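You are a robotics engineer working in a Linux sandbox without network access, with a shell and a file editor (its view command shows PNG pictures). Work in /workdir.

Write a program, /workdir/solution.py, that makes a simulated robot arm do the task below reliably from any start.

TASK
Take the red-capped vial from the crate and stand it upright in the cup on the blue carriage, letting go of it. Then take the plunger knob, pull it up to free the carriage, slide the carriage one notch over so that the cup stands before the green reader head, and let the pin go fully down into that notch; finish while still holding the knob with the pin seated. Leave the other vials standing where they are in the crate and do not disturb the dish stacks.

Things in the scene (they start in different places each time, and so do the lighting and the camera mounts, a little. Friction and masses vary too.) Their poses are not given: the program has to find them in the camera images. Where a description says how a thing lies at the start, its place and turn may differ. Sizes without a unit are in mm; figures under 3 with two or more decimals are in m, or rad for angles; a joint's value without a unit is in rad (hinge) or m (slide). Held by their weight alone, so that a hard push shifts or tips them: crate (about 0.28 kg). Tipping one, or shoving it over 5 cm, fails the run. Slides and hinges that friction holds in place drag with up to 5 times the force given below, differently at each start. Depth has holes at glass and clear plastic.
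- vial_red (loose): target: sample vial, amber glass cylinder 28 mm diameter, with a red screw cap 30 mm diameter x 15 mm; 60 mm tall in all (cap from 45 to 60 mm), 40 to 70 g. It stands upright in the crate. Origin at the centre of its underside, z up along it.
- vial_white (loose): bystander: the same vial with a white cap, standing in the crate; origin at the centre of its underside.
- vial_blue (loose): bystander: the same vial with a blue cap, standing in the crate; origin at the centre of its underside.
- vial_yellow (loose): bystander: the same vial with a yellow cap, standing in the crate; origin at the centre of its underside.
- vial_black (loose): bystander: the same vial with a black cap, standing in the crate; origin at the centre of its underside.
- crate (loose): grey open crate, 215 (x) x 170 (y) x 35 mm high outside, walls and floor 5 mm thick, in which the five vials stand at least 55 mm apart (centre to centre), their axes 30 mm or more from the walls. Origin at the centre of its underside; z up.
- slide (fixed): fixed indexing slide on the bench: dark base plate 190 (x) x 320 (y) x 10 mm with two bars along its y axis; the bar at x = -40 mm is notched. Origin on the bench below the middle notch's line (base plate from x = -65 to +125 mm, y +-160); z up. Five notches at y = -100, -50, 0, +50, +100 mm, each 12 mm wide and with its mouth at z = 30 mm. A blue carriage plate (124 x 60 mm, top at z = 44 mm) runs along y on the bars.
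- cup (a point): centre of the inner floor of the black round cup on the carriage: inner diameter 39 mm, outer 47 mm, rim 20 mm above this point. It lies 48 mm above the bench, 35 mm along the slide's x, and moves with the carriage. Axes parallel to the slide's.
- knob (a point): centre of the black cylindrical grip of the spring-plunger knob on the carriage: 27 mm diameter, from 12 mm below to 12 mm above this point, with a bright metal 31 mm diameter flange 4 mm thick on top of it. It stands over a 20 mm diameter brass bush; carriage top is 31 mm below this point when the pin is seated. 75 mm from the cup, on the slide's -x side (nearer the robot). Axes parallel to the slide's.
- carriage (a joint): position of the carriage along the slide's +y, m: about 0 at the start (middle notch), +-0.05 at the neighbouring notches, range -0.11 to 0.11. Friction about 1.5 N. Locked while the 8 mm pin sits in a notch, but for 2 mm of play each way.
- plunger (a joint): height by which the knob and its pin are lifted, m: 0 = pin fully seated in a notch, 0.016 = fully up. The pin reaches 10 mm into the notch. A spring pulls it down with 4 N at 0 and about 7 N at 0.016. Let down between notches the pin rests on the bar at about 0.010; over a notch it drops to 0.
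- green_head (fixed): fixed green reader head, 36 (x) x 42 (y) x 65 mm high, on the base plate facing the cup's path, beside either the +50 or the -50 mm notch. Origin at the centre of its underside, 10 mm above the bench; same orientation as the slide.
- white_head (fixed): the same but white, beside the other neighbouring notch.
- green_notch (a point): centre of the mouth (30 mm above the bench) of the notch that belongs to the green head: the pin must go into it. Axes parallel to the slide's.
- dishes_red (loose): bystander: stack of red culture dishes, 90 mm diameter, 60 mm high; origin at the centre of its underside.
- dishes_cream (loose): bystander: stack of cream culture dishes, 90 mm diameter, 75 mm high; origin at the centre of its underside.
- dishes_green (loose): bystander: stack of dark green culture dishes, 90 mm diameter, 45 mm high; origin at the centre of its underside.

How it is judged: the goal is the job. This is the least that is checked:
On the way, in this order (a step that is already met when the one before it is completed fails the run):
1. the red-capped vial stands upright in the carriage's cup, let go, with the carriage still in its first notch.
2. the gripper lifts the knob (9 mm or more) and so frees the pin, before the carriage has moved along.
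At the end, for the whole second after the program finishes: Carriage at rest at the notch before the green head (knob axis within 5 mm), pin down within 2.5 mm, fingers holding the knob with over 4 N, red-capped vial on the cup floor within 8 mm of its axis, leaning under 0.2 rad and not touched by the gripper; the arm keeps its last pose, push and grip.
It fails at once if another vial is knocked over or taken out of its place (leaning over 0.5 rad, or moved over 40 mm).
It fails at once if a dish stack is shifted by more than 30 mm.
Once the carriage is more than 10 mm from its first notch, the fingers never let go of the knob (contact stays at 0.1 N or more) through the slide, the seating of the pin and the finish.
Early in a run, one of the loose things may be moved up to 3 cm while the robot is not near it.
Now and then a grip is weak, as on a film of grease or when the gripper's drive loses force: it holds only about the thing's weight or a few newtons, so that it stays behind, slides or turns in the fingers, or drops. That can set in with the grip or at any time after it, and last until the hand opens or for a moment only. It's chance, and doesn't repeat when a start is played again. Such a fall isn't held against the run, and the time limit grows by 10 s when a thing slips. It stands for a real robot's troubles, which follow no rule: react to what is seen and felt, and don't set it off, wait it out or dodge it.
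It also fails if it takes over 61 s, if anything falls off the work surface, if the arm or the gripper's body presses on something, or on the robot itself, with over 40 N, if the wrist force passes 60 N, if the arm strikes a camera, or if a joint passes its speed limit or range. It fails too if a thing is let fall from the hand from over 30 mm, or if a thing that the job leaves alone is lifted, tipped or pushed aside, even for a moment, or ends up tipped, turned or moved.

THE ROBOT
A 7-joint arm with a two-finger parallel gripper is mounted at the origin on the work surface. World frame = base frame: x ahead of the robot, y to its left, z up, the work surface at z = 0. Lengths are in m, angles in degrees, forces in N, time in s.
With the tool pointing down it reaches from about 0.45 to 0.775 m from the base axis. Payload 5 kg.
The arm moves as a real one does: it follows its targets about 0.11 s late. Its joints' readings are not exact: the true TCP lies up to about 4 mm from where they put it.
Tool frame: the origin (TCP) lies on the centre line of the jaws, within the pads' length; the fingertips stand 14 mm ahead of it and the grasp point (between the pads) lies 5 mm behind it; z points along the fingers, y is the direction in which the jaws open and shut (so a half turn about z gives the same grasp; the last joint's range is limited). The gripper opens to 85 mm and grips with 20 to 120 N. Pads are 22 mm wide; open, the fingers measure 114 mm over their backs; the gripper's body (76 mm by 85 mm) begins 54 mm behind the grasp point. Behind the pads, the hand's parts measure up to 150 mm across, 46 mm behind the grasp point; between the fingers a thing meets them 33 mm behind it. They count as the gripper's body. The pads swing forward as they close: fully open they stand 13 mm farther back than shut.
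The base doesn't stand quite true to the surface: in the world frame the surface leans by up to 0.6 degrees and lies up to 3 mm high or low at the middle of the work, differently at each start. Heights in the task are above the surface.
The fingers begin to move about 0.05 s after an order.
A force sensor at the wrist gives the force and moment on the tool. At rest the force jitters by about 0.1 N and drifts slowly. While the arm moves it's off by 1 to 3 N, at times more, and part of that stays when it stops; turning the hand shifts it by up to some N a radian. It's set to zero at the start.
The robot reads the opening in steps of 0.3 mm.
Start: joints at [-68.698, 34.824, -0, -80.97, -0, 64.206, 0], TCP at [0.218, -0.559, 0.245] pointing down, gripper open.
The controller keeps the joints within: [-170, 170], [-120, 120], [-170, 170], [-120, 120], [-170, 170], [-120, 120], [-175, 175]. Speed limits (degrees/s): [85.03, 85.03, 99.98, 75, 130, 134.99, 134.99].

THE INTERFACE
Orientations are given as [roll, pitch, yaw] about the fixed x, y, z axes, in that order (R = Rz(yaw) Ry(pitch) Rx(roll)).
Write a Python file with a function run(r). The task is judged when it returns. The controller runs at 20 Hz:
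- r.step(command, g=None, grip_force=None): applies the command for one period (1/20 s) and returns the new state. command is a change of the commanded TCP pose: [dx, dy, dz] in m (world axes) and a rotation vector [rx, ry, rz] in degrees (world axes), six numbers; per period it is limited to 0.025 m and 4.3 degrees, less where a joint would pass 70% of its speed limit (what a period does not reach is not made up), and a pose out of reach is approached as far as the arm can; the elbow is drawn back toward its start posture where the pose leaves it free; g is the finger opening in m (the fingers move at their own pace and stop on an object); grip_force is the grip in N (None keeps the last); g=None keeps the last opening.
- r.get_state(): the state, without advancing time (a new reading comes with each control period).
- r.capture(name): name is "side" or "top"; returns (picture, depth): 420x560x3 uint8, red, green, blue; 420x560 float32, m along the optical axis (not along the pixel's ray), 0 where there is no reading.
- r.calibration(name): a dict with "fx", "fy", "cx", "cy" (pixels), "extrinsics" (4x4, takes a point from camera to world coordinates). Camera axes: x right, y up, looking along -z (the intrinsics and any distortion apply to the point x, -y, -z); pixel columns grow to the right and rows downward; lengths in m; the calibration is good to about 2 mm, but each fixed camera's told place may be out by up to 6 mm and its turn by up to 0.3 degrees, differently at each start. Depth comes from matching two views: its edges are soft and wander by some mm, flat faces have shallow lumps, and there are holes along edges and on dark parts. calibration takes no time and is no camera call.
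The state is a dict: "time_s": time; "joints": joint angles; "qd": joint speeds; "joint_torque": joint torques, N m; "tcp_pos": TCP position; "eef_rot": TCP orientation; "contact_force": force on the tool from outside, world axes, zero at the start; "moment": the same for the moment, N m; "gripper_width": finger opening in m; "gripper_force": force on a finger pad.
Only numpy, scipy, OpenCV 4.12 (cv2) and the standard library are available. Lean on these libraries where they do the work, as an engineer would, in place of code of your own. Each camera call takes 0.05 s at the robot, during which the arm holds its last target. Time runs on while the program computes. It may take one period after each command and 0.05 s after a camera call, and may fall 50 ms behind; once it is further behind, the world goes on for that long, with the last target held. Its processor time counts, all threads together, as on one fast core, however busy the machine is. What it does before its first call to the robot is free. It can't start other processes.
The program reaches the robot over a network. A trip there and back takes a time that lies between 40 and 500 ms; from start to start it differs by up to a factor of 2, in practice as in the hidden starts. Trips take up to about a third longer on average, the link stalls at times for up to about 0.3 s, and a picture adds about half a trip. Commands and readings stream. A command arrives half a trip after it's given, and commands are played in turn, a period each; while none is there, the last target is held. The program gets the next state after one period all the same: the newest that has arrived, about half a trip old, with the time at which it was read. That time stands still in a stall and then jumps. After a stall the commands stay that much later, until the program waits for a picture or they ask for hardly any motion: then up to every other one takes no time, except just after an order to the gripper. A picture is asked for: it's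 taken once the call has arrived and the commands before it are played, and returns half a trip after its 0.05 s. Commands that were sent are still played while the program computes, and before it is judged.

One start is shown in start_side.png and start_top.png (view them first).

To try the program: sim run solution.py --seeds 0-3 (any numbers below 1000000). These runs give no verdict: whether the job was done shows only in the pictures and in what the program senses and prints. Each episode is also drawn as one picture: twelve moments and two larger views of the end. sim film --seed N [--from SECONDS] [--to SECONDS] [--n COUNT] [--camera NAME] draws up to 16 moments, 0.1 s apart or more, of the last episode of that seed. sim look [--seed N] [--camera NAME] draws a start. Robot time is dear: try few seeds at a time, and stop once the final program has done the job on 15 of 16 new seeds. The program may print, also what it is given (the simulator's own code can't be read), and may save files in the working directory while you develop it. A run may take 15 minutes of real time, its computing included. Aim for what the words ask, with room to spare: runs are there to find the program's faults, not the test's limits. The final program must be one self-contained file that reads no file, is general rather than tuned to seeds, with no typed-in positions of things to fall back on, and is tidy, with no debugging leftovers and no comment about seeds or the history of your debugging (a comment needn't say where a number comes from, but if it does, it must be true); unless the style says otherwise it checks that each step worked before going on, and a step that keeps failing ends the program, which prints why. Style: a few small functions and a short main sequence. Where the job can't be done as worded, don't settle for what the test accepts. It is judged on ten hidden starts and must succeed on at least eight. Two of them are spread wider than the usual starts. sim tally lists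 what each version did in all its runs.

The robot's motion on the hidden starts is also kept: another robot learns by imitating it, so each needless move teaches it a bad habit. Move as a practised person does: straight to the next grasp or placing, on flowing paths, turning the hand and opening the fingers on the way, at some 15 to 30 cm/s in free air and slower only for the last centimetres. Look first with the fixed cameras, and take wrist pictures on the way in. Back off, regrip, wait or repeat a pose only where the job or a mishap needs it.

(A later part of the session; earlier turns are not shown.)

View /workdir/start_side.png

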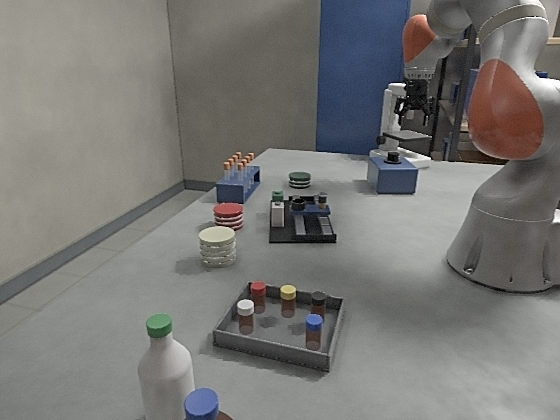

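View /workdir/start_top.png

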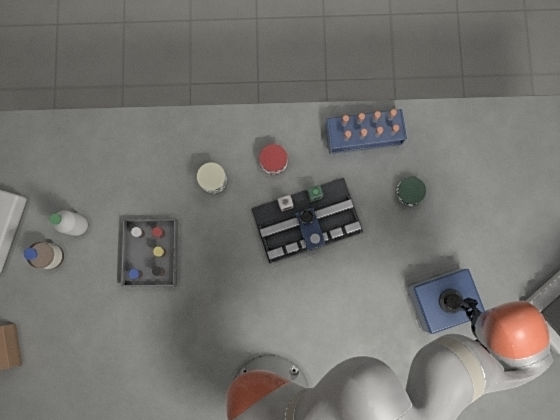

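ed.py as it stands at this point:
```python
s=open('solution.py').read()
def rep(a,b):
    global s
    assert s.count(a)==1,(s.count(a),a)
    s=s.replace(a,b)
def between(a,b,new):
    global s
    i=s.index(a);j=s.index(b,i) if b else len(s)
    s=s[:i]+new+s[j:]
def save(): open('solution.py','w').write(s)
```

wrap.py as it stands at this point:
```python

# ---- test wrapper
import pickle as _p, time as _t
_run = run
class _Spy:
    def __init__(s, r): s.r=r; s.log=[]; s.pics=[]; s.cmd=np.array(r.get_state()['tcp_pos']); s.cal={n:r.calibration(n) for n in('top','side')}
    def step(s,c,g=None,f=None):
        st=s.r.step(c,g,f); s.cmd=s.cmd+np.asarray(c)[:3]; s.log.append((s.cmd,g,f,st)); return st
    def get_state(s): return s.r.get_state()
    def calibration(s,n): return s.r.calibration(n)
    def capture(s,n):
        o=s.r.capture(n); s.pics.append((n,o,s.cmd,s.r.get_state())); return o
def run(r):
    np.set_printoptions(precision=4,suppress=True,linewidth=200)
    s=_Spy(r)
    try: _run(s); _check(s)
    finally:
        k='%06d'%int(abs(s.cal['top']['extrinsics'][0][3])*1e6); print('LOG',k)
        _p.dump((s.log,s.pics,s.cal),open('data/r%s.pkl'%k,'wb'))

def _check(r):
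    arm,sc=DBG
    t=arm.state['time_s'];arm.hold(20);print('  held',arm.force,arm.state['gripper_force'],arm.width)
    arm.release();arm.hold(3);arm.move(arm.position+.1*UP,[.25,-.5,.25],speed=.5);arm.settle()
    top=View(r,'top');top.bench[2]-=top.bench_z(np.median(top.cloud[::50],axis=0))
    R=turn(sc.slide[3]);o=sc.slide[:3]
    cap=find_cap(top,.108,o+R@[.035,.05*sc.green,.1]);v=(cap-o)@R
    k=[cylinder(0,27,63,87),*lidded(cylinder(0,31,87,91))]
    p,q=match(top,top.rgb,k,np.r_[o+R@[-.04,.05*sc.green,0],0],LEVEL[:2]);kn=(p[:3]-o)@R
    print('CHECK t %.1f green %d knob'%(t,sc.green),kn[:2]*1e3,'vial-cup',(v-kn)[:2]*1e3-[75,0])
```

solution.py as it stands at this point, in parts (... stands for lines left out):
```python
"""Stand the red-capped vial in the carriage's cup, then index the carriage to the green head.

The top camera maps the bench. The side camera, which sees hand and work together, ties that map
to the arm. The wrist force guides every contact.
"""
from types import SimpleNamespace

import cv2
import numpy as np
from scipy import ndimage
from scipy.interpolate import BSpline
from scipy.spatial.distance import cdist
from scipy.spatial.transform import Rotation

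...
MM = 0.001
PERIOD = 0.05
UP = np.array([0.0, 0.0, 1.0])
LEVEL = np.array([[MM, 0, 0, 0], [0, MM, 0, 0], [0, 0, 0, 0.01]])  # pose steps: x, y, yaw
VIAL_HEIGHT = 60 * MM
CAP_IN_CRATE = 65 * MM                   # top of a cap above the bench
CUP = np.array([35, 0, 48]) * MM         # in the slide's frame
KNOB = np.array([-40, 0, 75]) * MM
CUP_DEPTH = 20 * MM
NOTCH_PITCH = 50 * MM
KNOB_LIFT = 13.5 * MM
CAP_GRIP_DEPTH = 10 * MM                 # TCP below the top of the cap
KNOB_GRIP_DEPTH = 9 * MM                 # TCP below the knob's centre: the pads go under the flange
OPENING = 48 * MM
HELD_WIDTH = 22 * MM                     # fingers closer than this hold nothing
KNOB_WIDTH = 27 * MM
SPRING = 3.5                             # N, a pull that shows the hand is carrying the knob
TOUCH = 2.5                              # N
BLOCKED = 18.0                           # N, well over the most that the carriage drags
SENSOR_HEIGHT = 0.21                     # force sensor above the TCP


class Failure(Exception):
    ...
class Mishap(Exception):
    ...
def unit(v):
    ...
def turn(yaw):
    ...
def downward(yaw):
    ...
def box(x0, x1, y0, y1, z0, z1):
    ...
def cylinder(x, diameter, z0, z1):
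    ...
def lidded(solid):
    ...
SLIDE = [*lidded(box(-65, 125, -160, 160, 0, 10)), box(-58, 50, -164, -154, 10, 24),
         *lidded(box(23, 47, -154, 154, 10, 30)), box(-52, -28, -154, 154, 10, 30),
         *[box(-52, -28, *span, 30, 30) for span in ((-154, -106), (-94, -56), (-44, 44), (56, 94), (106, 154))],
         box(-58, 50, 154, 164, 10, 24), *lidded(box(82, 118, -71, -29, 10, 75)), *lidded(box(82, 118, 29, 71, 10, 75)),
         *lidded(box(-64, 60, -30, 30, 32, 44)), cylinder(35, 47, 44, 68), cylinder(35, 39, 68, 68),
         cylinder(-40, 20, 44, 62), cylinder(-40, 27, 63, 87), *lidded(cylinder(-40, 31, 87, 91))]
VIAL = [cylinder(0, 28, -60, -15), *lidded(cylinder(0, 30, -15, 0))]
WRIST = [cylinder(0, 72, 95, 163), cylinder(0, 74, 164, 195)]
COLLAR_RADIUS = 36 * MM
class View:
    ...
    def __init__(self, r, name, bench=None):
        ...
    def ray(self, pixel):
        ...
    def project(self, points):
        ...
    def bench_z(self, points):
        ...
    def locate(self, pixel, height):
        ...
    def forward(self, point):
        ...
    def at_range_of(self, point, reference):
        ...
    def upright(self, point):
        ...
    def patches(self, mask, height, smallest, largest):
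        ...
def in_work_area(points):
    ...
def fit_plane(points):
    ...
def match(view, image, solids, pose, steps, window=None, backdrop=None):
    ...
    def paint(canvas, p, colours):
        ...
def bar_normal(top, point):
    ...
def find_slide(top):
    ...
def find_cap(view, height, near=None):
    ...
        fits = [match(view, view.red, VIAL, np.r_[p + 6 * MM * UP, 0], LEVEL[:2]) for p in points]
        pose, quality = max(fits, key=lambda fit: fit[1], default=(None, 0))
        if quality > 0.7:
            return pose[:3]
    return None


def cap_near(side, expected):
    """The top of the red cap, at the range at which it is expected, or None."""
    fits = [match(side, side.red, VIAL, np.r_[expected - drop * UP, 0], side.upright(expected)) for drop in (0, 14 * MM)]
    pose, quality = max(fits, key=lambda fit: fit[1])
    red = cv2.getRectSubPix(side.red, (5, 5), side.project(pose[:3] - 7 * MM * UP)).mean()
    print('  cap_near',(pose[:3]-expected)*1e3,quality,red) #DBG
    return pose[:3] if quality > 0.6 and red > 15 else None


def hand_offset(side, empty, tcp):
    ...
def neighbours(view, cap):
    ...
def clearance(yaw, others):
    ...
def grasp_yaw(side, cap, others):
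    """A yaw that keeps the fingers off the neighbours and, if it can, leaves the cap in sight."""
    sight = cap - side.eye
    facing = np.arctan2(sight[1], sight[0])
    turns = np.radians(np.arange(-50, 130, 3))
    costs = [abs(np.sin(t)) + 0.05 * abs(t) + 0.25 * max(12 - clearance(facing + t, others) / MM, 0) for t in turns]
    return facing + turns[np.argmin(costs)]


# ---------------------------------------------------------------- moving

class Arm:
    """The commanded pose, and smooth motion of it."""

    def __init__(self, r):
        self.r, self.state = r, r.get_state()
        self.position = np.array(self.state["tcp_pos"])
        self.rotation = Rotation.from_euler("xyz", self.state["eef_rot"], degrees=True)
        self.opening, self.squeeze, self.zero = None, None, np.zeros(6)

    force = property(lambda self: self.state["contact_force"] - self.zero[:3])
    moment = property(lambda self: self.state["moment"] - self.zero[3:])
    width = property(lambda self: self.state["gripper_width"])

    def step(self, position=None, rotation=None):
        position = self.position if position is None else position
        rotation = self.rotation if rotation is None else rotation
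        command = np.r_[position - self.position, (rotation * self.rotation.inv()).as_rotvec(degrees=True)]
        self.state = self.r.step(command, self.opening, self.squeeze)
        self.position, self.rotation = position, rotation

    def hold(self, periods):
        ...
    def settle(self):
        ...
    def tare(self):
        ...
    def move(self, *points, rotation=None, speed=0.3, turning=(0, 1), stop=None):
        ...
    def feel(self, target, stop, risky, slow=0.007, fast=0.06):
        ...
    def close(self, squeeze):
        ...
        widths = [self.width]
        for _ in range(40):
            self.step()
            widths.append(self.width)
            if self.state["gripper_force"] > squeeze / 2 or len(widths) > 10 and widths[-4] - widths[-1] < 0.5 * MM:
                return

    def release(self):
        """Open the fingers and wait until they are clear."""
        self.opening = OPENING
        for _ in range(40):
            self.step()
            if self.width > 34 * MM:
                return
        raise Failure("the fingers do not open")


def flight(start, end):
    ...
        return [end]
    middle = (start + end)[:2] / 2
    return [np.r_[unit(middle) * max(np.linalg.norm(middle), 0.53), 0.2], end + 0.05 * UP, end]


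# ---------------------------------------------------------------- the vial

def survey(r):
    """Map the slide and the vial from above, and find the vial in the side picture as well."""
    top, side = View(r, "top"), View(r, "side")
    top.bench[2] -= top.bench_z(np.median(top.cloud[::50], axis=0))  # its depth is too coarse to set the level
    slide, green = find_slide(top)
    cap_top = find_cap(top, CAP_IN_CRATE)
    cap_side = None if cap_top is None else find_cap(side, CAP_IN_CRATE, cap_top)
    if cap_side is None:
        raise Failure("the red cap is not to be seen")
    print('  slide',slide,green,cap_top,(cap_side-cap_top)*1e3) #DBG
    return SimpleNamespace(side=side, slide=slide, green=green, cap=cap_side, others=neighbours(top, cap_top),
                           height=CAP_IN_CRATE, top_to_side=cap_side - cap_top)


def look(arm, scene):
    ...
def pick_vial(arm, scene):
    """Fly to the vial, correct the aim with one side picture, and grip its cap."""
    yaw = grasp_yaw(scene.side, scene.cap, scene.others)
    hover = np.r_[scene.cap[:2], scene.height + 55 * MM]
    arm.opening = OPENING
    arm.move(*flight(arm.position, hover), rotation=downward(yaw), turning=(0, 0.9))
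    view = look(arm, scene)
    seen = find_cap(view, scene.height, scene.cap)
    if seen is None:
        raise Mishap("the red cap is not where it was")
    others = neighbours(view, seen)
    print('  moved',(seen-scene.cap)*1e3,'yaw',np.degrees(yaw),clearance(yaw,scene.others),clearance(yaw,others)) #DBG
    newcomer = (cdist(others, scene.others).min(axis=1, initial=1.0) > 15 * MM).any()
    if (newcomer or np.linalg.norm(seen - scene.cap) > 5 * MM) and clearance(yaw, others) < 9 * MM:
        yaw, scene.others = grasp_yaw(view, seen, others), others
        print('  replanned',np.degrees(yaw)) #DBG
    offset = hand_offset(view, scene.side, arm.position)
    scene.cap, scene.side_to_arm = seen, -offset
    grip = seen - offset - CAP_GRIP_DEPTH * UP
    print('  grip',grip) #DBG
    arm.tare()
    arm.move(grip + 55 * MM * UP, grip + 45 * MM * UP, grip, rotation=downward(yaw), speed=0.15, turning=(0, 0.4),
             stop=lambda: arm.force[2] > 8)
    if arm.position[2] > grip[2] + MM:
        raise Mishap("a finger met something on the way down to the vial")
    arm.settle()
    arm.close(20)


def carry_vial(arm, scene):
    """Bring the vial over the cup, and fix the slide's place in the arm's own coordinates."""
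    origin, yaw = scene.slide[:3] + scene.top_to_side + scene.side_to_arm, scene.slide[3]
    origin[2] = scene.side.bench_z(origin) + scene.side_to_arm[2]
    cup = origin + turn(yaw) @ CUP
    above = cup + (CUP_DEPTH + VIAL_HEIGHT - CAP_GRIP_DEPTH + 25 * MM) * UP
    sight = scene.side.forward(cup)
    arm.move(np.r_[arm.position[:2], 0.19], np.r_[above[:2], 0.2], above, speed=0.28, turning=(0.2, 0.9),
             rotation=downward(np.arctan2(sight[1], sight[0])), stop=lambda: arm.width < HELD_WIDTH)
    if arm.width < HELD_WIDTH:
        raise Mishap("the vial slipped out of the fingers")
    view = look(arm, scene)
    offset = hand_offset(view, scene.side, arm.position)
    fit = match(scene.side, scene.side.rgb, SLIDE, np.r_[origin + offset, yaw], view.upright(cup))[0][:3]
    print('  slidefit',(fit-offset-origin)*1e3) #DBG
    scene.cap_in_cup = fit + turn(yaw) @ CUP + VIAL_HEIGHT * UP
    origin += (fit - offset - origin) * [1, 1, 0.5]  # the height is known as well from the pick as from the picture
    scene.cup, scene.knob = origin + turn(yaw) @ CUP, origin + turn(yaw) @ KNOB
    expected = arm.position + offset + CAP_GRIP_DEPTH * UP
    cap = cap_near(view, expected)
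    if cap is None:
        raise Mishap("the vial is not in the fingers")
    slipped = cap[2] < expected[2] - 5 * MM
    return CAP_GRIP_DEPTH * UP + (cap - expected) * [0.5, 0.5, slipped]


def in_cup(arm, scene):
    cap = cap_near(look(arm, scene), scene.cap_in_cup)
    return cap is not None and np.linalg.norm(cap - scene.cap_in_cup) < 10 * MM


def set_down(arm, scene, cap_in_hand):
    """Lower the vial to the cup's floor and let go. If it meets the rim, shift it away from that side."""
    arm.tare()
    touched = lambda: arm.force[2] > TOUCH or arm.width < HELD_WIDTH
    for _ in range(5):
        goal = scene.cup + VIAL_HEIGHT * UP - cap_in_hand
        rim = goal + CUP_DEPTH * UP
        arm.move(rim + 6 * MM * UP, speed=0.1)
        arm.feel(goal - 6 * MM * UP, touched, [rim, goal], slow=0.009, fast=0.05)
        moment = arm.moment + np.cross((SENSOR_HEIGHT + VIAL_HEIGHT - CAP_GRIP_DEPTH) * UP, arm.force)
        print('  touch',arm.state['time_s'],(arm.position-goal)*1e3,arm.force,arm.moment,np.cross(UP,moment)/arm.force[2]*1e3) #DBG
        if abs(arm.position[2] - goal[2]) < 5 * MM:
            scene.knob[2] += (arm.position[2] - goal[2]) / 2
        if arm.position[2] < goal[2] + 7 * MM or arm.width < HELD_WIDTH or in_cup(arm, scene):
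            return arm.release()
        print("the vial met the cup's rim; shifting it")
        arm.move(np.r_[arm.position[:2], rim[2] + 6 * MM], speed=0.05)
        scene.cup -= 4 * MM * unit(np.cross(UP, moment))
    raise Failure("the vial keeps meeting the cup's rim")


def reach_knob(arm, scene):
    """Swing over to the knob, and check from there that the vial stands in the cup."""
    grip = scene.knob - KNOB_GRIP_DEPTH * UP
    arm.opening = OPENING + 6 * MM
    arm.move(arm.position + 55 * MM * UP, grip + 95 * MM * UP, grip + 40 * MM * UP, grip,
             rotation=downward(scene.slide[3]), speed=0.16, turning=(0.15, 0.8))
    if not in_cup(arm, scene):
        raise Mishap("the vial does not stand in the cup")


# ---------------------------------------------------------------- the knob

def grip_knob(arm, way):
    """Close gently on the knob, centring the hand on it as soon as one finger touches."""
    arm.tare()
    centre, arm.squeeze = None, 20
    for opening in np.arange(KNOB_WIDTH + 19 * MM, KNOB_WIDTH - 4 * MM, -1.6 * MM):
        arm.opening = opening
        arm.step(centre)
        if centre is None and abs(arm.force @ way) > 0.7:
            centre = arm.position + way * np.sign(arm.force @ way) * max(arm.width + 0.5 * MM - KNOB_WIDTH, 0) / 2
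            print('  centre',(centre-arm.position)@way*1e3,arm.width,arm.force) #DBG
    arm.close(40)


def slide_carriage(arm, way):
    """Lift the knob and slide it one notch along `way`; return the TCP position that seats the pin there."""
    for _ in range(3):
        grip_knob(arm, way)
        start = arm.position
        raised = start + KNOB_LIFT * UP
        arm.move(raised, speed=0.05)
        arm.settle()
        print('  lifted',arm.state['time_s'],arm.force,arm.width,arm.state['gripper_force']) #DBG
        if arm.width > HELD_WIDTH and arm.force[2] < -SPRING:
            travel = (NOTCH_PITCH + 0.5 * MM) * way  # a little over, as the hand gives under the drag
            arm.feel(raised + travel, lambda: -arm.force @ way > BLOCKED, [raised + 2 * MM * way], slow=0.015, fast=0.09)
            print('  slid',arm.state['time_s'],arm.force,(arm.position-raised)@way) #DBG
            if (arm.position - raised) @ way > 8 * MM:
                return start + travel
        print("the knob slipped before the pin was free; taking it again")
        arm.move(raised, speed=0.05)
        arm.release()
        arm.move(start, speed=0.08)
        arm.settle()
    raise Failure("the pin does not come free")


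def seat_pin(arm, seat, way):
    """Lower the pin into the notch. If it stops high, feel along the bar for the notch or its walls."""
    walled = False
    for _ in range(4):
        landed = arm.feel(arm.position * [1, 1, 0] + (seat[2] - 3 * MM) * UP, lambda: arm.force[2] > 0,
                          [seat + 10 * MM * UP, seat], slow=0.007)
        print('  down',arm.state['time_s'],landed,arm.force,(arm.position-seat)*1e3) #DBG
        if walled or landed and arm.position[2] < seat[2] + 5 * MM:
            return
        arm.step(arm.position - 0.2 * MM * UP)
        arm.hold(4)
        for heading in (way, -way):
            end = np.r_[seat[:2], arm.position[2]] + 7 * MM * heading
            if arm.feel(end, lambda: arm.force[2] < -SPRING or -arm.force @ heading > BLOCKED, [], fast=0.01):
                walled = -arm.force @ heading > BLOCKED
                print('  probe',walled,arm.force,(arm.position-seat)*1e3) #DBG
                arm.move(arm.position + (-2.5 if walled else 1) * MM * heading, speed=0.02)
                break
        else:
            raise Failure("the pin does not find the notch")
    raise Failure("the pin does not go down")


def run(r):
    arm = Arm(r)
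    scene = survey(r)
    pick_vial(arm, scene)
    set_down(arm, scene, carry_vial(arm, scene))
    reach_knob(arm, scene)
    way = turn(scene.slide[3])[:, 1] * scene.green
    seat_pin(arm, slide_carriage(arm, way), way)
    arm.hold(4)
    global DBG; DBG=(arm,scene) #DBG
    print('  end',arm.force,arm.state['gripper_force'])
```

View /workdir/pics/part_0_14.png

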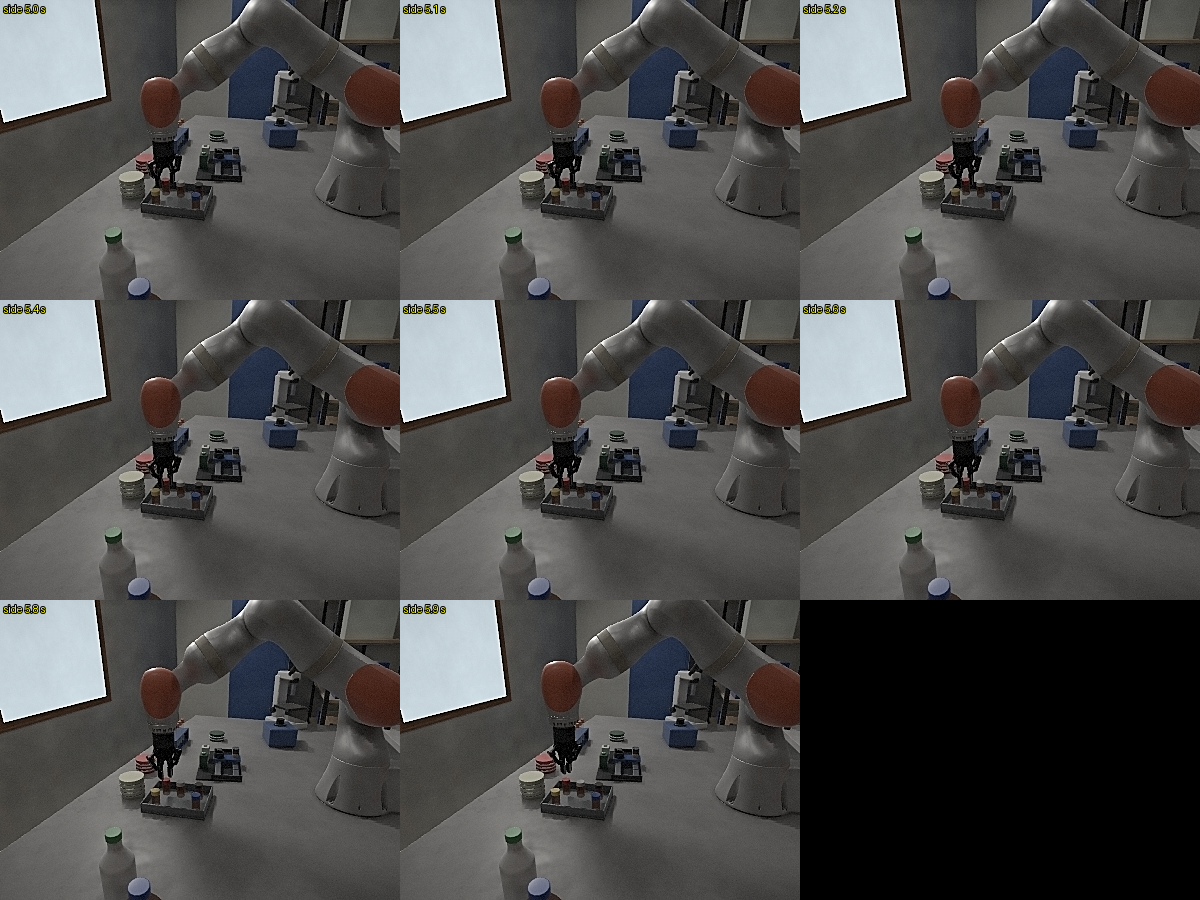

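```bash
cd /workdir; python3 - <<'E'
from ed import *
import ed
rep("KNOB_GRIP_DEPTH = 9 * MM                 # TCP below the knob's centre: the pads go under the flange\n","")
rep("KNOB_WIDTH = 27 * MM","KNOB_WIDTH = 30.3 * MM                   # the opening at which both pads touch the knob's flange\nSQUEEZE = 20.0                           # N; a light grip slides before a jam can overload the wrist")
rep("quality > 0.6 and red > 15","quality > 0.6 and red > 8")
rep("def cap_near",'''def stands(view, cap):
    """Whether the depth agrees that there is a cap at this point."""
    return (np.linalg.norm(view.cloud - cap, axis=1) < 22 * MM).sum() > 10


def cap_near''')
rep('''    width = property(lambda self: self.state["gripper_width"])
''','''    width = property(lambda self: self.state["gripper_width"])
    empty = property(lambda self: self.width < HELD_WIDTH)
    slack = property(lambda self: self.state["gripper_force"] < SQUEEZE / 3)
''')
rep("self.opening, self.squeeze, self.zero = None, None, np.zeros(6)","self.home, self.opening, self.zero = self.position, None, np.zeros(6)")
rep("self.opening, self.squeeze)","self.opening, SQUEEZE)")
between("    def feel","    def release",'''    def feel(self, target, stop, zones, give=1.1 * MM, fast=0.06):
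        """Go straight to `target`, carefully within the `zones`. True if `stop` ended it early.

        A zone is a pair of points between which contact may come. There the command never leads
        the measured position by more than `give`, which bounds the force however late the link is.
        """
        start, heading = self.position, unit(target - self.position)
        along = lambda point: (point - start) @ heading
        done, speed, slow = 0.0, 0.0, give / 0.16
        for _ in range(200):
            reached = along(self.state["tcp_pos"])
            ahead = [along(first) for first, last in zones if reached < along(last)]
            if not ahead and done > along(target) - 1e-6 or reached > along(target) - 0.4 * MM:
                return False
            speed = min(fast, speed + 0.015, slow + 7 * max(min(ahead + [along(target)]) - done, 0))
            limit = min([max(first, reached) + give for first in ahead] + [along(target)])
            done = max(done, min(done + speed * PERIOD, limit))
            self.step(start + done * heading)
            if stop():
                self.step(start + along(self.state["tcp_pos"]) * heading)
                return True
        raise Failure("the arm is held up")

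    def close(self):
        """Shut the fingers and wait until they stop."""
        self.opening = 0.0
        widths = [self.width]
        for _ in range(40):
            self.step()
            widths.append(self.width)
            if self.state["gripper_force"] > SQUEEZE / 2 or len(widths) > 14 and widths[-4] - widths[-1] < 0.5 * MM:
                return

''')
rep("    arm.close(20)\n","    arm.close()\n")
between("def carry_vial",None,'''def carry_vial(arm, scene):
    """Lift the vial out and bring it over the cup. If the grip fades at once, put it back."""
    start, cup = arm.position, scene.point(CUP)
    above = cup + (CUP_DEPTH + VIAL_HEIGHT - CAP_GRIP_DEPTH + 25 * MM) * UP
    sight = scene.side.forward(cup)
    lost = lambda: arm.empty or arm.slack and arm.position[2] < start[2] + 45 * MM
    if arm.move(start + 50 * MM * UP, np.r_[start[:2], 0.19], np.r_[above[:2], 0.2], above, speed=0.28,
                rotation=downward(np.arctan2(sight[1], sight[0])), turning=(0.2, 0.9), stop=lost):
        return
    if not arm.empty and arm.position[2] > start[2] + MM:
        arm.feel(start, lambda: arm.force[2] > 2 * TOUCH or arm.empty, [(start + 3 * MM * UP, start)], fast=0.1)
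    raise Mishap("the vial slipped in the fingers")


def aim_at_cup(arm, scene):
    """Line up slide, hand and held vial in one side picture; return the cap's place relative to the TCP."""
    view = look(arm, scene)
    offset = hand_offset(view, scene.side, arm.position)
    guess = scene.point(np.zeros(3)) + offset
    error = match(scene.side, scene.side.rgb, SLIDE, np.r_[guess, scene.slide[3]], view.upright(guess))[0][:3] - guess
    print('  slidefit',error*1e3) #DBG
    scene.cap_in_cup = scene.point(CUP) + offset + error + VIAL_HEIGHT * UP
    scene.side_to_arm[:2] += error[:2]
    expected = arm.position + offset + CAP_GRIP_DEPTH * UP
    cap = cap_near(view, expected)
    if cap is None or arm.empty:
        raise Mishap("the vial is not in the fingers")
    sag = expected[2] - cap[2] + min(error[2], 0)
    sideways = (cap - expected)[:2] / 2  # the cap and the hand's centre line are seen about equally well
    return np.r_[sideways, CAP_GRIP_DEPTH - (sag if sag > 4 * MM else 0)]


def in_cup(view, scene):
    cap = None if scene.cap_in_cup is None else cap_near(view, scene.cap_in_cup)
    return cap is not None and np.linalg.norm(cap - scene.cap_in_cup) < 10 * MM


def set_down(arm, scene, cap_in_hand):
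    """Lower the vial to the cup's floor and let go. If it meets the rim, shift it away from that side."""
    arm.tare()
    goal, doubt = scene.point(CUP) + VIAL_HEIGHT * UP - cap_in_hand, 2.5 * MM * UP
    for _ in range(5):
        rim, lowest = goal + CUP_DEPTH * UP, goal - 6 * MM * UP
        arm.move(rim + 7 * MM * UP, speed=0.1)
        arm.feel(lowest, lambda: arm.force[2] > TOUCH or arm.empty, [(rim + doubt, rim - doubt), (goal + doubt, lowest)],
                 give=1.4 * MM)
        moment = arm.moment + np.cross((SENSOR_HEIGHT + VIAL_HEIGHT - CAP_GRIP_DEPTH) * UP, arm.force)
        print('  touch',arm.state['time_s'],(arm.position-goal)*1e3,arm.force,arm.moment,np.cross(UP,moment)/arm.force[2]*1e3) #DBG
        if arm.position[2] < goal[2] + 7 * MM or arm.empty or in_cup(look(arm, scene), scene):
            return arm.release()
        print("the vial met the cup's rim; shifting it")
        arm.move(arm.position + 3 * MM * UP, speed=0.05)
        shift = -4 * MM * unit(np.cross(UP, moment))
        goal, scene.side_to_arm = goal + shift, scene.side_to_arm + shift
    raise Failure("the vial keeps meeting the cup's rim")


def reach_knob(arm, scene):
    """Swing over to the knob, and check from there that the vial stands in the cup."""
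    knob, here = scene.point(KNOB), arm.position
    arm.opening = OPENING + 8 * MM
    arm.move(np.r_[here[:2], max(here[2] + MM, knob[2] + 50 * MM)], np.r_[here[:2], max(here[2] + 2 * MM, knob[2] + 75 * MM)],
             knob + 80 * MM * UP, knob + 35 * MM * UP, knob,
             rotation=downward(scene.slide[3]), speed=0.18, turning=(0.2, 0.85))
    if not in_cup(look(arm, scene), scene):
        raise Mishap("the vial does not stand in the cup")


def find_again(arm, scene):
    """After a mishap: let go, rise and look for the vial. True if it has ended up in the cup."""
    arm.release()
    arm.move(np.r_[arm.position[:2], max(arm.position[2] + 10 * MM, 0.135)], speed=0.15)
    view = look(arm, scene)
    if in_cup(view, scene):
        return True
    cap = find_cap(view, scene.height, scene.cap)
    if cap is None or not stands(view, cap):
        arm.move(arm.position + 0.05 * UP, flight(arm.position, arm.home)[0], arm.home)
        view, top = look(arm, scene), View(arm.r, "top", scene.top_bench)
        from_top = find_cap(top, CAP_IN_CRATE)
        cap = None if from_top is None else find_cap(view, CAP_IN_CRATE, from_top + scene.top_to_side)
        cap = None if cap is None else view.at_range_of(cap, from_top + scene.top_to_side)
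        if cap is None or cap[2] - view.bench_z(cap) < VIAL_HEIGHT - 8 * MM:
            raise Failure("the vial has fallen over or is out of sight, and cannot be taken again")
        scene.height, scene.others = cap[2] - view.bench_z(cap), neighbours(top, from_top)
    scene.cap = cap
    return False


def load_cup(arm, scene):
    """Stand the vial in the cup; ends with the open hand around the knob."""
    loaded = False
    for _ in range(4):
        try:
            if not loaded:
                pick_vial(arm, scene)
                carry_vial(arm, scene)
                set_down(arm, scene, aim_at_cup(arm, scene))
            return reach_knob(arm, scene)
        except Mishap as mishap:
            print(f"{mishap}; looking again")
            loaded = find_again(arm, scene)
    raise Failure("the vial could not be stood in the cup")


# ---------------------------------------------------------------- the knob

def grip_knob(arm, way):
    """Close gently on the knob, centring the hand on it as soon as one finger touches."""
    arm.tare()
    centre = None
    for arm.opening in np.arange(KNOB_WIDTH + 17 * MM, KNOB_WIDTH - 4 * MM, -1.6 * MM):
        arm.step(centre)
        if centre is None and abs(arm.force @ way) > 0.7:
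            centre = arm.position + way * np.sign(arm.force @ way) * max(arm.width + 0.5 * MM - KNOB_WIDTH, 0) / 2
            print('  centre',(centre-arm.position)@way*1e3,arm.width,arm.force) #DBG
    arm.close()


def slide_carriage(arm, way):
    """Lift the knob and slide it one notch along `way`; return the TCP position that seats the pin there."""
    travel = (NOTCH_PITCH + 0.6 * MM) * way  # a little over, as the hand gives under the drag
    blocked = lambda: -arm.force @ way > BLOCKED
    for _ in range(4):
        grip_knob(arm, way)
        start, raised = arm.position, arm.position + KNOB_LIFT * UP
        arm.move(raised, speed=0.05)
        arm.settle()
        print('  lifted',arm.state['time_s'],arm.force,arm.width,arm.state['gripper_force']) #DBG
        if not arm.slack and arm.force[2] < -SPRING:
            stuck = lambda: blocked() or arm.slack and (arm.position - raised) @ way < 5 * MM
            arm.feel(raised + travel, stuck, [(raised, raised + 3.5 * MM * way)], give=3 * MM, fast=0.09)
            print('  slid',arm.state['time_s'],arm.force,(arm.position-raised)@way) #DBG
            if (arm.position - raised) @ way > 7 * MM:
                return start + travel
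        print("the knob slipped before the pin was free; taking it again")
        arm.move(raised, speed=0.05)
        arm.release()
        arm.move(start, speed=0.08)
        arm.settle()
    raise Failure("the pin does not come free")


def seat_pin(arm, seat, way):
    """Lower the pin into the notch. If it stops high, feel along the bar for the notch or its walls."""
    lowest, walled = seat - 3 * MM * UP, False
    zones = [(seat + KNOB_LIFT * UP, seat + 9 * MM * UP), (seat + MM * UP, lowest)]
    for _ in range(4):
        landed = arm.feel(np.r_[arm.position[:2], lowest[2]], lambda: arm.force[2] > -0.5, zones)
        print('  down',arm.state['time_s'],landed,arm.force,(arm.position-seat)*1e3) #DBG
        if walled or landed and arm.position[2] < seat[2] + 5 * MM:
            return
        arm.step(arm.position - 0.3 * MM * UP)
        arm.hold(5)
        for heading in (way, -way):
            end = np.r_[seat[:2], arm.position[2]] + (7 * MM + max(arm.width - KNOB_WIDTH, 0) / 2) * heading
            blocked = lambda: -arm.force @ heading > BLOCKED or arm.width > KNOB_WIDTH + 8 * MM
            if arm.feel(end, lambda: arm.force[2] < -SPRING or blocked(), [(arm.position, end)], give=3 * MM, fast=0.01):
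                walled = blocked()
                print('  probe',walled,arm.force,(arm.position-seat)*1e3) #DBG
                arm.move(arm.position + (-2.5 if walled else 1) * MM * heading, speed=0.02)
                break
        else:
            raise Failure("the pin does not find the notch")
    raise Failure("the pin does not go down")


def confirm(arm, scene, way):
    """Check that the knob is still held and that the vial has arrived before the green head."""
    scene.cap_in_cup = scene.cap_in_cup + NOTCH_PITCH * way
    if not in_cup(look(arm, scene), scene):
        raise Failure("the vial is not seen before the green head")
    if arm.empty or arm.state["gripper_force"] < 4:
        raise Failure("the pin is down, but the grip on the knob is weak")
    global DBG; DBG=(arm,scene) #DBG
    print('  end',arm.force,arm.state['gripper_force']) #DBG


def run(r):
    arm = Arm(r)
    try:
        scene = Scene(r)
        load_cup(arm, scene)
        way = turn(scene.slide[3])[:, 1] * scene.green
        seat_pin(arm, slide_carriage(arm, way), way)
        confirm(arm, scene, way)
        print("done")
    except Failure as failure:
        print(f"stopped: {failure}")
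''')
between("def survey","def look",'''class Scene:
    """What is known of the bench. The slide is mapped from above; `cap` is as the side camera sees it."""

    def __init__(self, r):
        top, self.side = View(r, "top"), View(r, "side")
        top.bench[2] -= top.bench_z(np.median(top.cloud[::50], axis=0))  # its depth is too coarse to set the level
        self.slide, self.green = find_slide(top)
        from_top = find_cap(top, CAP_IN_CRATE)
        self.cap = None if from_top is None else find_cap(self.side, CAP_IN_CRATE, from_top)
        if self.cap is None:
            raise Failure("the red cap is not to be seen")
        self.height, self.others, self.top_bench = CAP_IN_CRATE, neighbours(top, from_top), top.bench
        self.top_to_side, self.side_to_arm, self.cap_in_cup = self.cap - from_top, np.zeros(3), None
        print('  slide',self.slide,self.green,from_top,self.top_to_side*1e3) #DBG

    def point(self, local):
        """A point of the slide in the arm's coordinates."""
        origin = self.slide[:3] + self.top_to_side
        origin[2] = self.side.bench_z(origin)
        return origin + self.side_to_arm + turn(self.slide[3]) @ local


''')
rep("from types import SimpleNamespace\n\n","")
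save()
w=open('wrap.py').read()
w=w.replace("arm.move(arm.position+.1*UP,[.25,-.5,.25],speed=.5)","arm.move(arm.position+.07*UP,speed=.2);arm.move([.25,-.5,.25],speed=.5)")
w=w.replace("    arm,sc=DBG\n","    if 'DBG' not in globals(): return\n    arm,sc=DBG\n")
open('wrap.py','w').write(w)
E
cat solution.py wrap.py > test.py; sim run test.py --seeds 17-24 | grep -v -e 'drawn' -e printed
```

```text
seed 17: ran (23.59 s, 0.12 s of it while the program computed)
  peaks (forces smoothed over 0.04 s; joint_speed as a share of its limit): {'wrist_N': 19.94, 'joint_speed': 0.59}
      slide q 0.91113126
      slide [ 0.5602 -0.1417 -0.001  -0.0797] 1 [0.3849 0.2015 0.0667] [ 7.0035 -9.0647  3.5135]
      moved [ 0.1128 -0.8612  0.    ] yaw -70.5285213435296 0.012077476014489347 0.012565245598638041
      hand [-0.3 -0.1  5.4] -0.2 0.8 413
      grip [0.3924 0.1914 0.0548]
      hand [1.7 0.5 7. ] 2.2 0.92 207
      slidefit [-0.3355 -0.0922 -1.2904]
      cap_near [-0.223  -0.0681 -0.2368] 0.92474467 64.36
      touch 10.6667 [ 0.      0.     -0.5827] [-2.3376  1.0538 16.158 ] [0.2027 0.6154 0.001 ] [-0.4719 -4.4143  0.    ]
      cap_near [0.2112 0.0644 0.3584] 0.8938706 61.24
      centre -0.16749999999999632 0.030135 [-0.8836 -2.5572  4.0992]
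      lifted 14.4083 [ 0.151  -2.4244 -6.3646] 0.029848 21.16133987903595
      slid 15.6083 [ 1.03   -7.3061 -7.1718] 0.0506
      down 17.5583 True [-0.8124 -5.6234  9.7713] [0.     0.     0.5835]
      cap_near [ 0.2446  0.079  -0.2033] 0.8961474 70.96
      end [-0.8124 -5.6234  9.7713] 21.744812428951263
    done
      held [ 0.5501 -5.8702  0.6062] 21.458700299263 0.029848
    CHECK t 17.6 green 1 knob [-39.8839  50.6593] vial-cup [ 1.7617 -0.018 ]
    LOG 337359
seed 18: ran (22.95 s, 0.19 s of it while the program computed)
  peaks (forces smoothed over 0.04 s; joint_speed as a share of its limit): {'wrist_N': 22.14, 'joint_speed': 0.61}
      slide q 0.79813105
      slide [ 0.5591 -0.0861  0.0001 -0.2528] 1 [0.5618 0.3184 0.0672] [-4.0927  5.6065  0.3542]
      moved [-0.1928  0.2355  0.0002] yaw -67.2556222015806 0.011270123514490589 0.012147914711361202
      hand [ 3.4  1.6 -2.8] -10.5 0.49 417
      grip [0.5585 0.3132 0.0565]
      hand [ 4.1  1.3 -3.9] -12.4 0.83 182
      slidefit [-0.6722 -0.1917 -0.1968]
      cap_near [-1.3939 -0.4383  2.3935] 0.92663676 39.48
      touch 11.1833 [0.     0.     1.5981] [-4.4884  0.0618 21.2405] [ 0.0219  0.9571 -0.0082] [ 9.8817  0.2759 -0.    ]
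      cap_near [0.5946 0.1866 1.7505] 0.8572178 40.88
      centre -1.3154999999999883 0.032431 [-0.9483 -2.9355  1.6795]
      lifted 14.5917 [ 1.5443  5.3253 -6.7833] 0.029848 20.87701141834259
      slid 15.6417 [ 0.4586 -5.3034 -8.0394] 0.0506
      down 16.9917 True [-1.9529 -5.5852 10.9406] [ 0.     -0.      0.4864]
      cap_near [0.1239 0.0422 3.2869] 0.8678091 41.16
      end [-1.9529 -5.5852 10.9406] 21.51271551847458
    done
      held [-0.4337 -5.5831  2.0766] 21.222617626190186 0.029848
    CHECK t 17.0 green 1 knob [-39.8664  49.3718] vial-cup [ 0.6394 -0.3967]
    LOG 309065
seed 19: ran (23.2 s)
  peaks (forces smoothed over 0.04 s; joint_speed as a share of its limit): {'wrist_N': 23.02, 'joint_speed': 0.59}
      slide q 0.8656546
      slide [ 0.5276 -0.186  -0.0008 -0.2589] 1 [0.52   0.268  0.0667] [ 2.3655 -6.5508  0.5012]
      moved [ 0.0224 -0.3696  0.0006] yaw -69.04734501764372 0.02059434655673776 0.019531656385428746
      hand [5.2 1.9 2.4] -1.4 0.9 333
      grip [0.5176 0.2579 0.0543]
      hand [7.8 2.  1.2] -0.4 0.86 138
      slidefit [-1.8139 -0.418  -0.0294]
      cap_near [0.9879 0.2544 2.3101] 0.92725694 34.56
      touch 11.1417 [ 0.      0.     -0.0993] [-1.9926  1.1162 16.4213] [0.2108 0.5892 0.0022] [-4.3293 -4.8388  0.    ]
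      cap_near [1.6859 0.4313 1.8192] 0.8726506 35.12
      centre 0.1675000000000104 0.030135 [0.2696 1.7813 4.0758]
      lifted 14.7 [ 0.4307  0.1594 -6.1507] 0.029848 21.118237674236298
      slid 15.8 [ 2.5094 -4.7727 -6.4808] 0.050600000000000006
      down 17.4 True [ 0.4907 -3.6833 10.4441] [0.     0.     0.4334]
      cap_near [0.8751 0.2434 2.8301] 0.88661134 38.16
      end [ 0.4907 -3.6833 10.4441] 21.69295459985733
    done
      held [ 2.1647 -4.0544  0.8563] 21.387159526348114 0.029848
    CHECK t 17.4 green 1 knob [-39.3823  48.9508] vial-cup [0.8708 1.4024]
    LOG 326732
seed 20: stopped at 23.68 s: the program stopped with an error, or used up its computing time (23.68 s, 0.14 s of it while the program computed)
  peaks (forces smoothed over 0.04 s; joint_speed as a share of its limit): {'wrist_N': 23.13, 'joint_speed': 0.66}
    Traceback (most recent call last):
      File "/workdir/test.py", line 673, in run
        try: _run(s); _check(s)
                      ~~~~~~^^^
      File "/workdir/test.py", line 682, in _check
        arm.release();arm.hold(3);arm.move(arm.position+.07*UP,speed=.2);arm.move([.25,-.5,.25],speed=.5);arm.settle()
                                                                                                          ~~~~~~~~~~^^
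      File "/workdir/test.py", line 331, in settle
        raise Failure("the arm does not reach its target")
    program.Failure: the arm does not reach its target
      slide q 0.9012448
      slide [ 0.4695 -0.0324 -0.0001  0.0148] 1 [0.4571 0.2504 0.0617] [5.6723 8.3595 3.5126]
      moved [-0.312  -0.6614 -0.0185] yaw -42.671832631922825 0.012976374075388944 0.011258685603695515
      hand [4.2 1.2 1.9] -2.7 0.89 313
      grip [0.4591 0.2543 0.0524]
      hand [6.8 1.7 2.3] -0.3 0.82 222
      slidefit [-1.9296 -0.4339 -4.3426]
      cap_near [-0.965  -0.2511  1.1296] 0.92335856 43.24
      touch 10.5167 [ 0.      0.     -0.8832] [-3.6701 -0.7067 19.7403] [-0.128   0.7687 -0.0018] [ 9.3961  2.8238 -0.    ]
      cap_near [-0.942  -0.2432  3.5718] 0.9088116 56.8
      centre 0.1674999999999986 0.030135 [-0.7408  1.5871  4.4223]
      lifted 14.3417 [ 0.4013  1.9779 -6.5742] 0.029848 20.92514008283615
      slid 15.4417 [ 3.0614 -2.4603 -6.4486] 0.050600000000000006
      down 17.2917 True [ 1.4189 -2.5869  7.1479] [ 0.      0.     -0.0955]
      cap_near [-1.2228 -0.3314  3.1158] 0.91022635 58.68
      end [ 1.4189 -2.5869  7.1479] 21.447190940380096
    done
      held [ 2.2538 -1.854  -0.6169] 21.167971193790436 0.029848
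    LOG 325014
seed 21: ran (26.4 s, 0.12 s of it while the program computed)
  peaks (forces smoothed over 0.04 s; joint_speed as a share of its limit): {'wrist_N': 21.02, 'joint_speed': 0.59}
      slide q 0.837074
      slide [ 0.4622 -0.1297  0.0005 -0.2484] 1 [0.5813 0.1986 0.064 ] [-11.8045  -9.467   -3.191 ]
      moved [ 0.3893 -0.1378 -0.0206] yaw -68.26515866807856 0.02354352871071809 0.0184455637641222
      hand [-3.2 -1.2 -4.8] -4.8 0.85 296
      grip [0.5747 0.1857 0.0542]
    the vial slipped in the fingers; looking again
      moved [ 0.2322  0.6963 -0.0056] yaw -68.215066247991 0.023563817545386674 0.01846761106677152
      hand [-3.4 -1.3 -5.1] -3.6 0.83 314
      grip [0.5754 0.187  0.0548]
      hand [-2.7 -0.5 -4.8] -1.2 0.74 184
      slidefit [-0.5156 -0.0848 -4.2672]
      cap_near [0.8166 0.1576 1.1168] 0.9319083 35.4
      touch 14.5917 [ 0.      0.     -0.3999] [-2.4775  1.3204 19.1755] [ 0.2329  0.6615 -0.0122] [-0.9072 -5.7553  0.    ]
      cap_near [1.1556 0.2225 3.7002] 0.91080534 44.16
      centre 2.8939999999999952 0.035587999999999995 [1.2674 6.6307 4.2793]
      lifted 18.1583 [ 0.4975 -5.1126 -6.9767] 0.029848 21.01139724254608
      slid 19.2083 [ 2.4304 -5.5799 -7.0693] 0.05060000000000003
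      down 20.7583 True [-1.6884 -5.3878 16.0497] [ 0.      0.     -0.3044]
      cap_near [0.7849 0.1666 2.5738] 0.90841156 40.84
      end [-1.6884 -5.3878 16.0497] 21.799898743629456
    done
      held [-0.3968 -5.1792  4.8372] 21.420124769210815 0.029848
    CHECK t 20.8 green 1 knob [-39.1786  52.0846] vial-cup [ 0.7841 -3.3327]
    LOG 350925
seed 22: ran (24.22 s, 0.07 s of it while the program computed)
  peaks (forces smoothed over 0.04 s; joint_speed as a share of its limit): {'wrist_N': 17.28, 'joint_speed': 0.56}
      slide q 0.8048354
      slide [ 0.5017 -0.2181  0.0003  0.0883] 1 [0.5665 0.3314 0.0643] [-3.7382  3.7518  0.8209]
      moved [ 0.3525  0.3188 -0.0021] yaw -64.36629400116844 0.03085997459665231 0.03607271784944022
      hand [-1.2 -0.6  0.6] -5.5 0.81 470
      grip [0.5666 0.331  0.0525]
      hand [ 0.4  0.1 -0.3] -5.7 0.89 172
      slidefit [-0.2578 -0.0503 -1.2298]
      cap_near [1.4258 0.321  1.0344] 0.91944706 42.36
      touch 12.2583 [0.     0.     0.7787] [-2.5791  1.1257 15.6875] [ 0.2335  0.5799 -0.0126] [ 5.7795 -3.7745  0.    ]
      cap_near [0.7415 0.1667 1.8107] 0.9159618 49.92
      centre 1.3155000000000017 0.032431 [-0.9327  5.7387  4.074 ]
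      lifted 16.125 [ 1.0557 -5.0242 -6.5484] 0.029848 20.54175764322281
      slid 17.225 [ 0.2733 -6.8291 -6.1968] 0.0506
      down 18.725 True [-0.8533 -6.103   7.2993] [0.     0.     0.2258]
      cap_near [0.931  0.2149 2.5165] 0.91685534 54.12
      end [-0.8533 -6.103   7.2993] 21.035790145397186
    done
      held [ 0.3396 -6.4477 -1.164 ] 20.76930284500122 0.029848
    CHECK t 18.7 green 1 knob [-39.415   51.2795] vial-cup [-0.9303 -3.0383]
    LOG 314918
seed 23: ran (22.69 s, 0.18 s of it while the program computed)
  peaks (forces smoothed over 0.04 s; joint_speed as a share of its limit): {'wrist_N': 21.05, 'joint_speed': 0.52}
      slide q 0.81517327
      slide [ 0.4355 -0.1989  0.0014 -0.2364] -1 [0.5463 0.2772 0.0627] [-1.2495 -4.5832 -1.5573]
      moved [ 0.1228 -0.0752  0.0002] yaw -66.29636928540042 0.028869118607858388 0.027254405161246824
      hand [ 0.1  0.1 -2. ] 1.8 0.89 316
      grip [0.5443 0.2742 0.0538]
      hand [ 2.1  0.4 -0.9] 5.5 0.85 143
      slidefit [ 1.8567  0.2906 -4.3342]
      cap_near [1.765  0.3249 2.0196] 0.9282228 40.0
      touch 11.3833 [0.    0.    0.025] [-2.5408  0.9034 19.1694] [0.2677 0.6247 0.0034] [ 1.8726  1.7124 -0.    ]
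      cap_near [0.2889 0.0536 5.5179] 0.9123308 48.48
      centre -5.333499999999986 0.040466999999999996 [0.3886 1.2763 1.1347]
      lifted 14.9917 [-0.7564 -5.2886 -6.6875] 0.029848 20.832623541355133
      slid 16.0417 [ 2.7919  6.1544 -6.9893] 0.05060000000000001
      down 17.4417 True [ 0.7674  7.278  14.8249] [0.     0.     0.4611]
      cap_near [1.0061 0.1699 5.3325] 0.90946126 46.52
      end [ 0.7674  7.278  14.8249] 21.683279871940613
    done
      held [1.8337 6.8717 4.3165] 21.345614790916443 0.029848
    CHECK t 17.4 green -1 knob [-40.72   -49.8567] vial-cup [ 0.9669 -1.9001]
    LOG 319716
seed 24: ran (22.76 s)
  peaks (forces smoothed over 0.04 s; joint_speed as a share of its limit): {'wrist_N': 14.97, 'joint_speed': 0.57}
      slide q 0.87334955
      slide [ 0.5857 -0.0352  0.0002  0.0024] -1 [0.3971 0.2877 0.068 ] [  7.4452 -14.8827  -0.9454]
      moved [-0.0215  0.0269 -0.0003] yaw -78.69277552880702 0.013831446893666624 0.01663138079468659
      hand [-0.5 -0.1  2.9] 1.2 0.83 451
      grip [0.4048 0.2741 0.0546]
      hand [1.5 0.5 4.9] 3.8 0.9 234
      slidefit [-0.0111 -0.0035 -3.5679]
      cap_near [ 1.1035  0.38   -0.5436] 0.92367667 67.32
      touch 10.5917 [ 0.      0.     -0.8587] [-2.6012  0.7818 13.6647] [0.2035 0.5922 0.0108] [ 6.1516  0.0144 -0.    ]
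      cap_near [0.3918 0.1349 2.097 ] 0.8958259 66.72
      centre 0.4544999999999957 0.030708999999999997 [-0.1613 -3.9619  2.2059]
      lifted 14.25 [ 0.4871 -0.104  -6.5303] 0.029848 21.04926109313965
      slid 15.35 [ 0.2907  4.3222 -6.0613] 0.05060000000000001
      down 16.8 True [-2.6087  4.9838 11.8109] [ 0.     0.    -0.204]
      cap_near [1.143  0.3756 1.0716] 0.8966404 68.12
      end [-2.6087  4.9838 11.8109] 21.73378586769104
    done
      held [-1.3731  4.4906  4.3329] 21.487028896808624 0.029848
    CHECK t 16.8 green -1 knob [-39.5902 -51.4099] vial-cup [1.595  1.7751]
    LOG 314191
8 run
```

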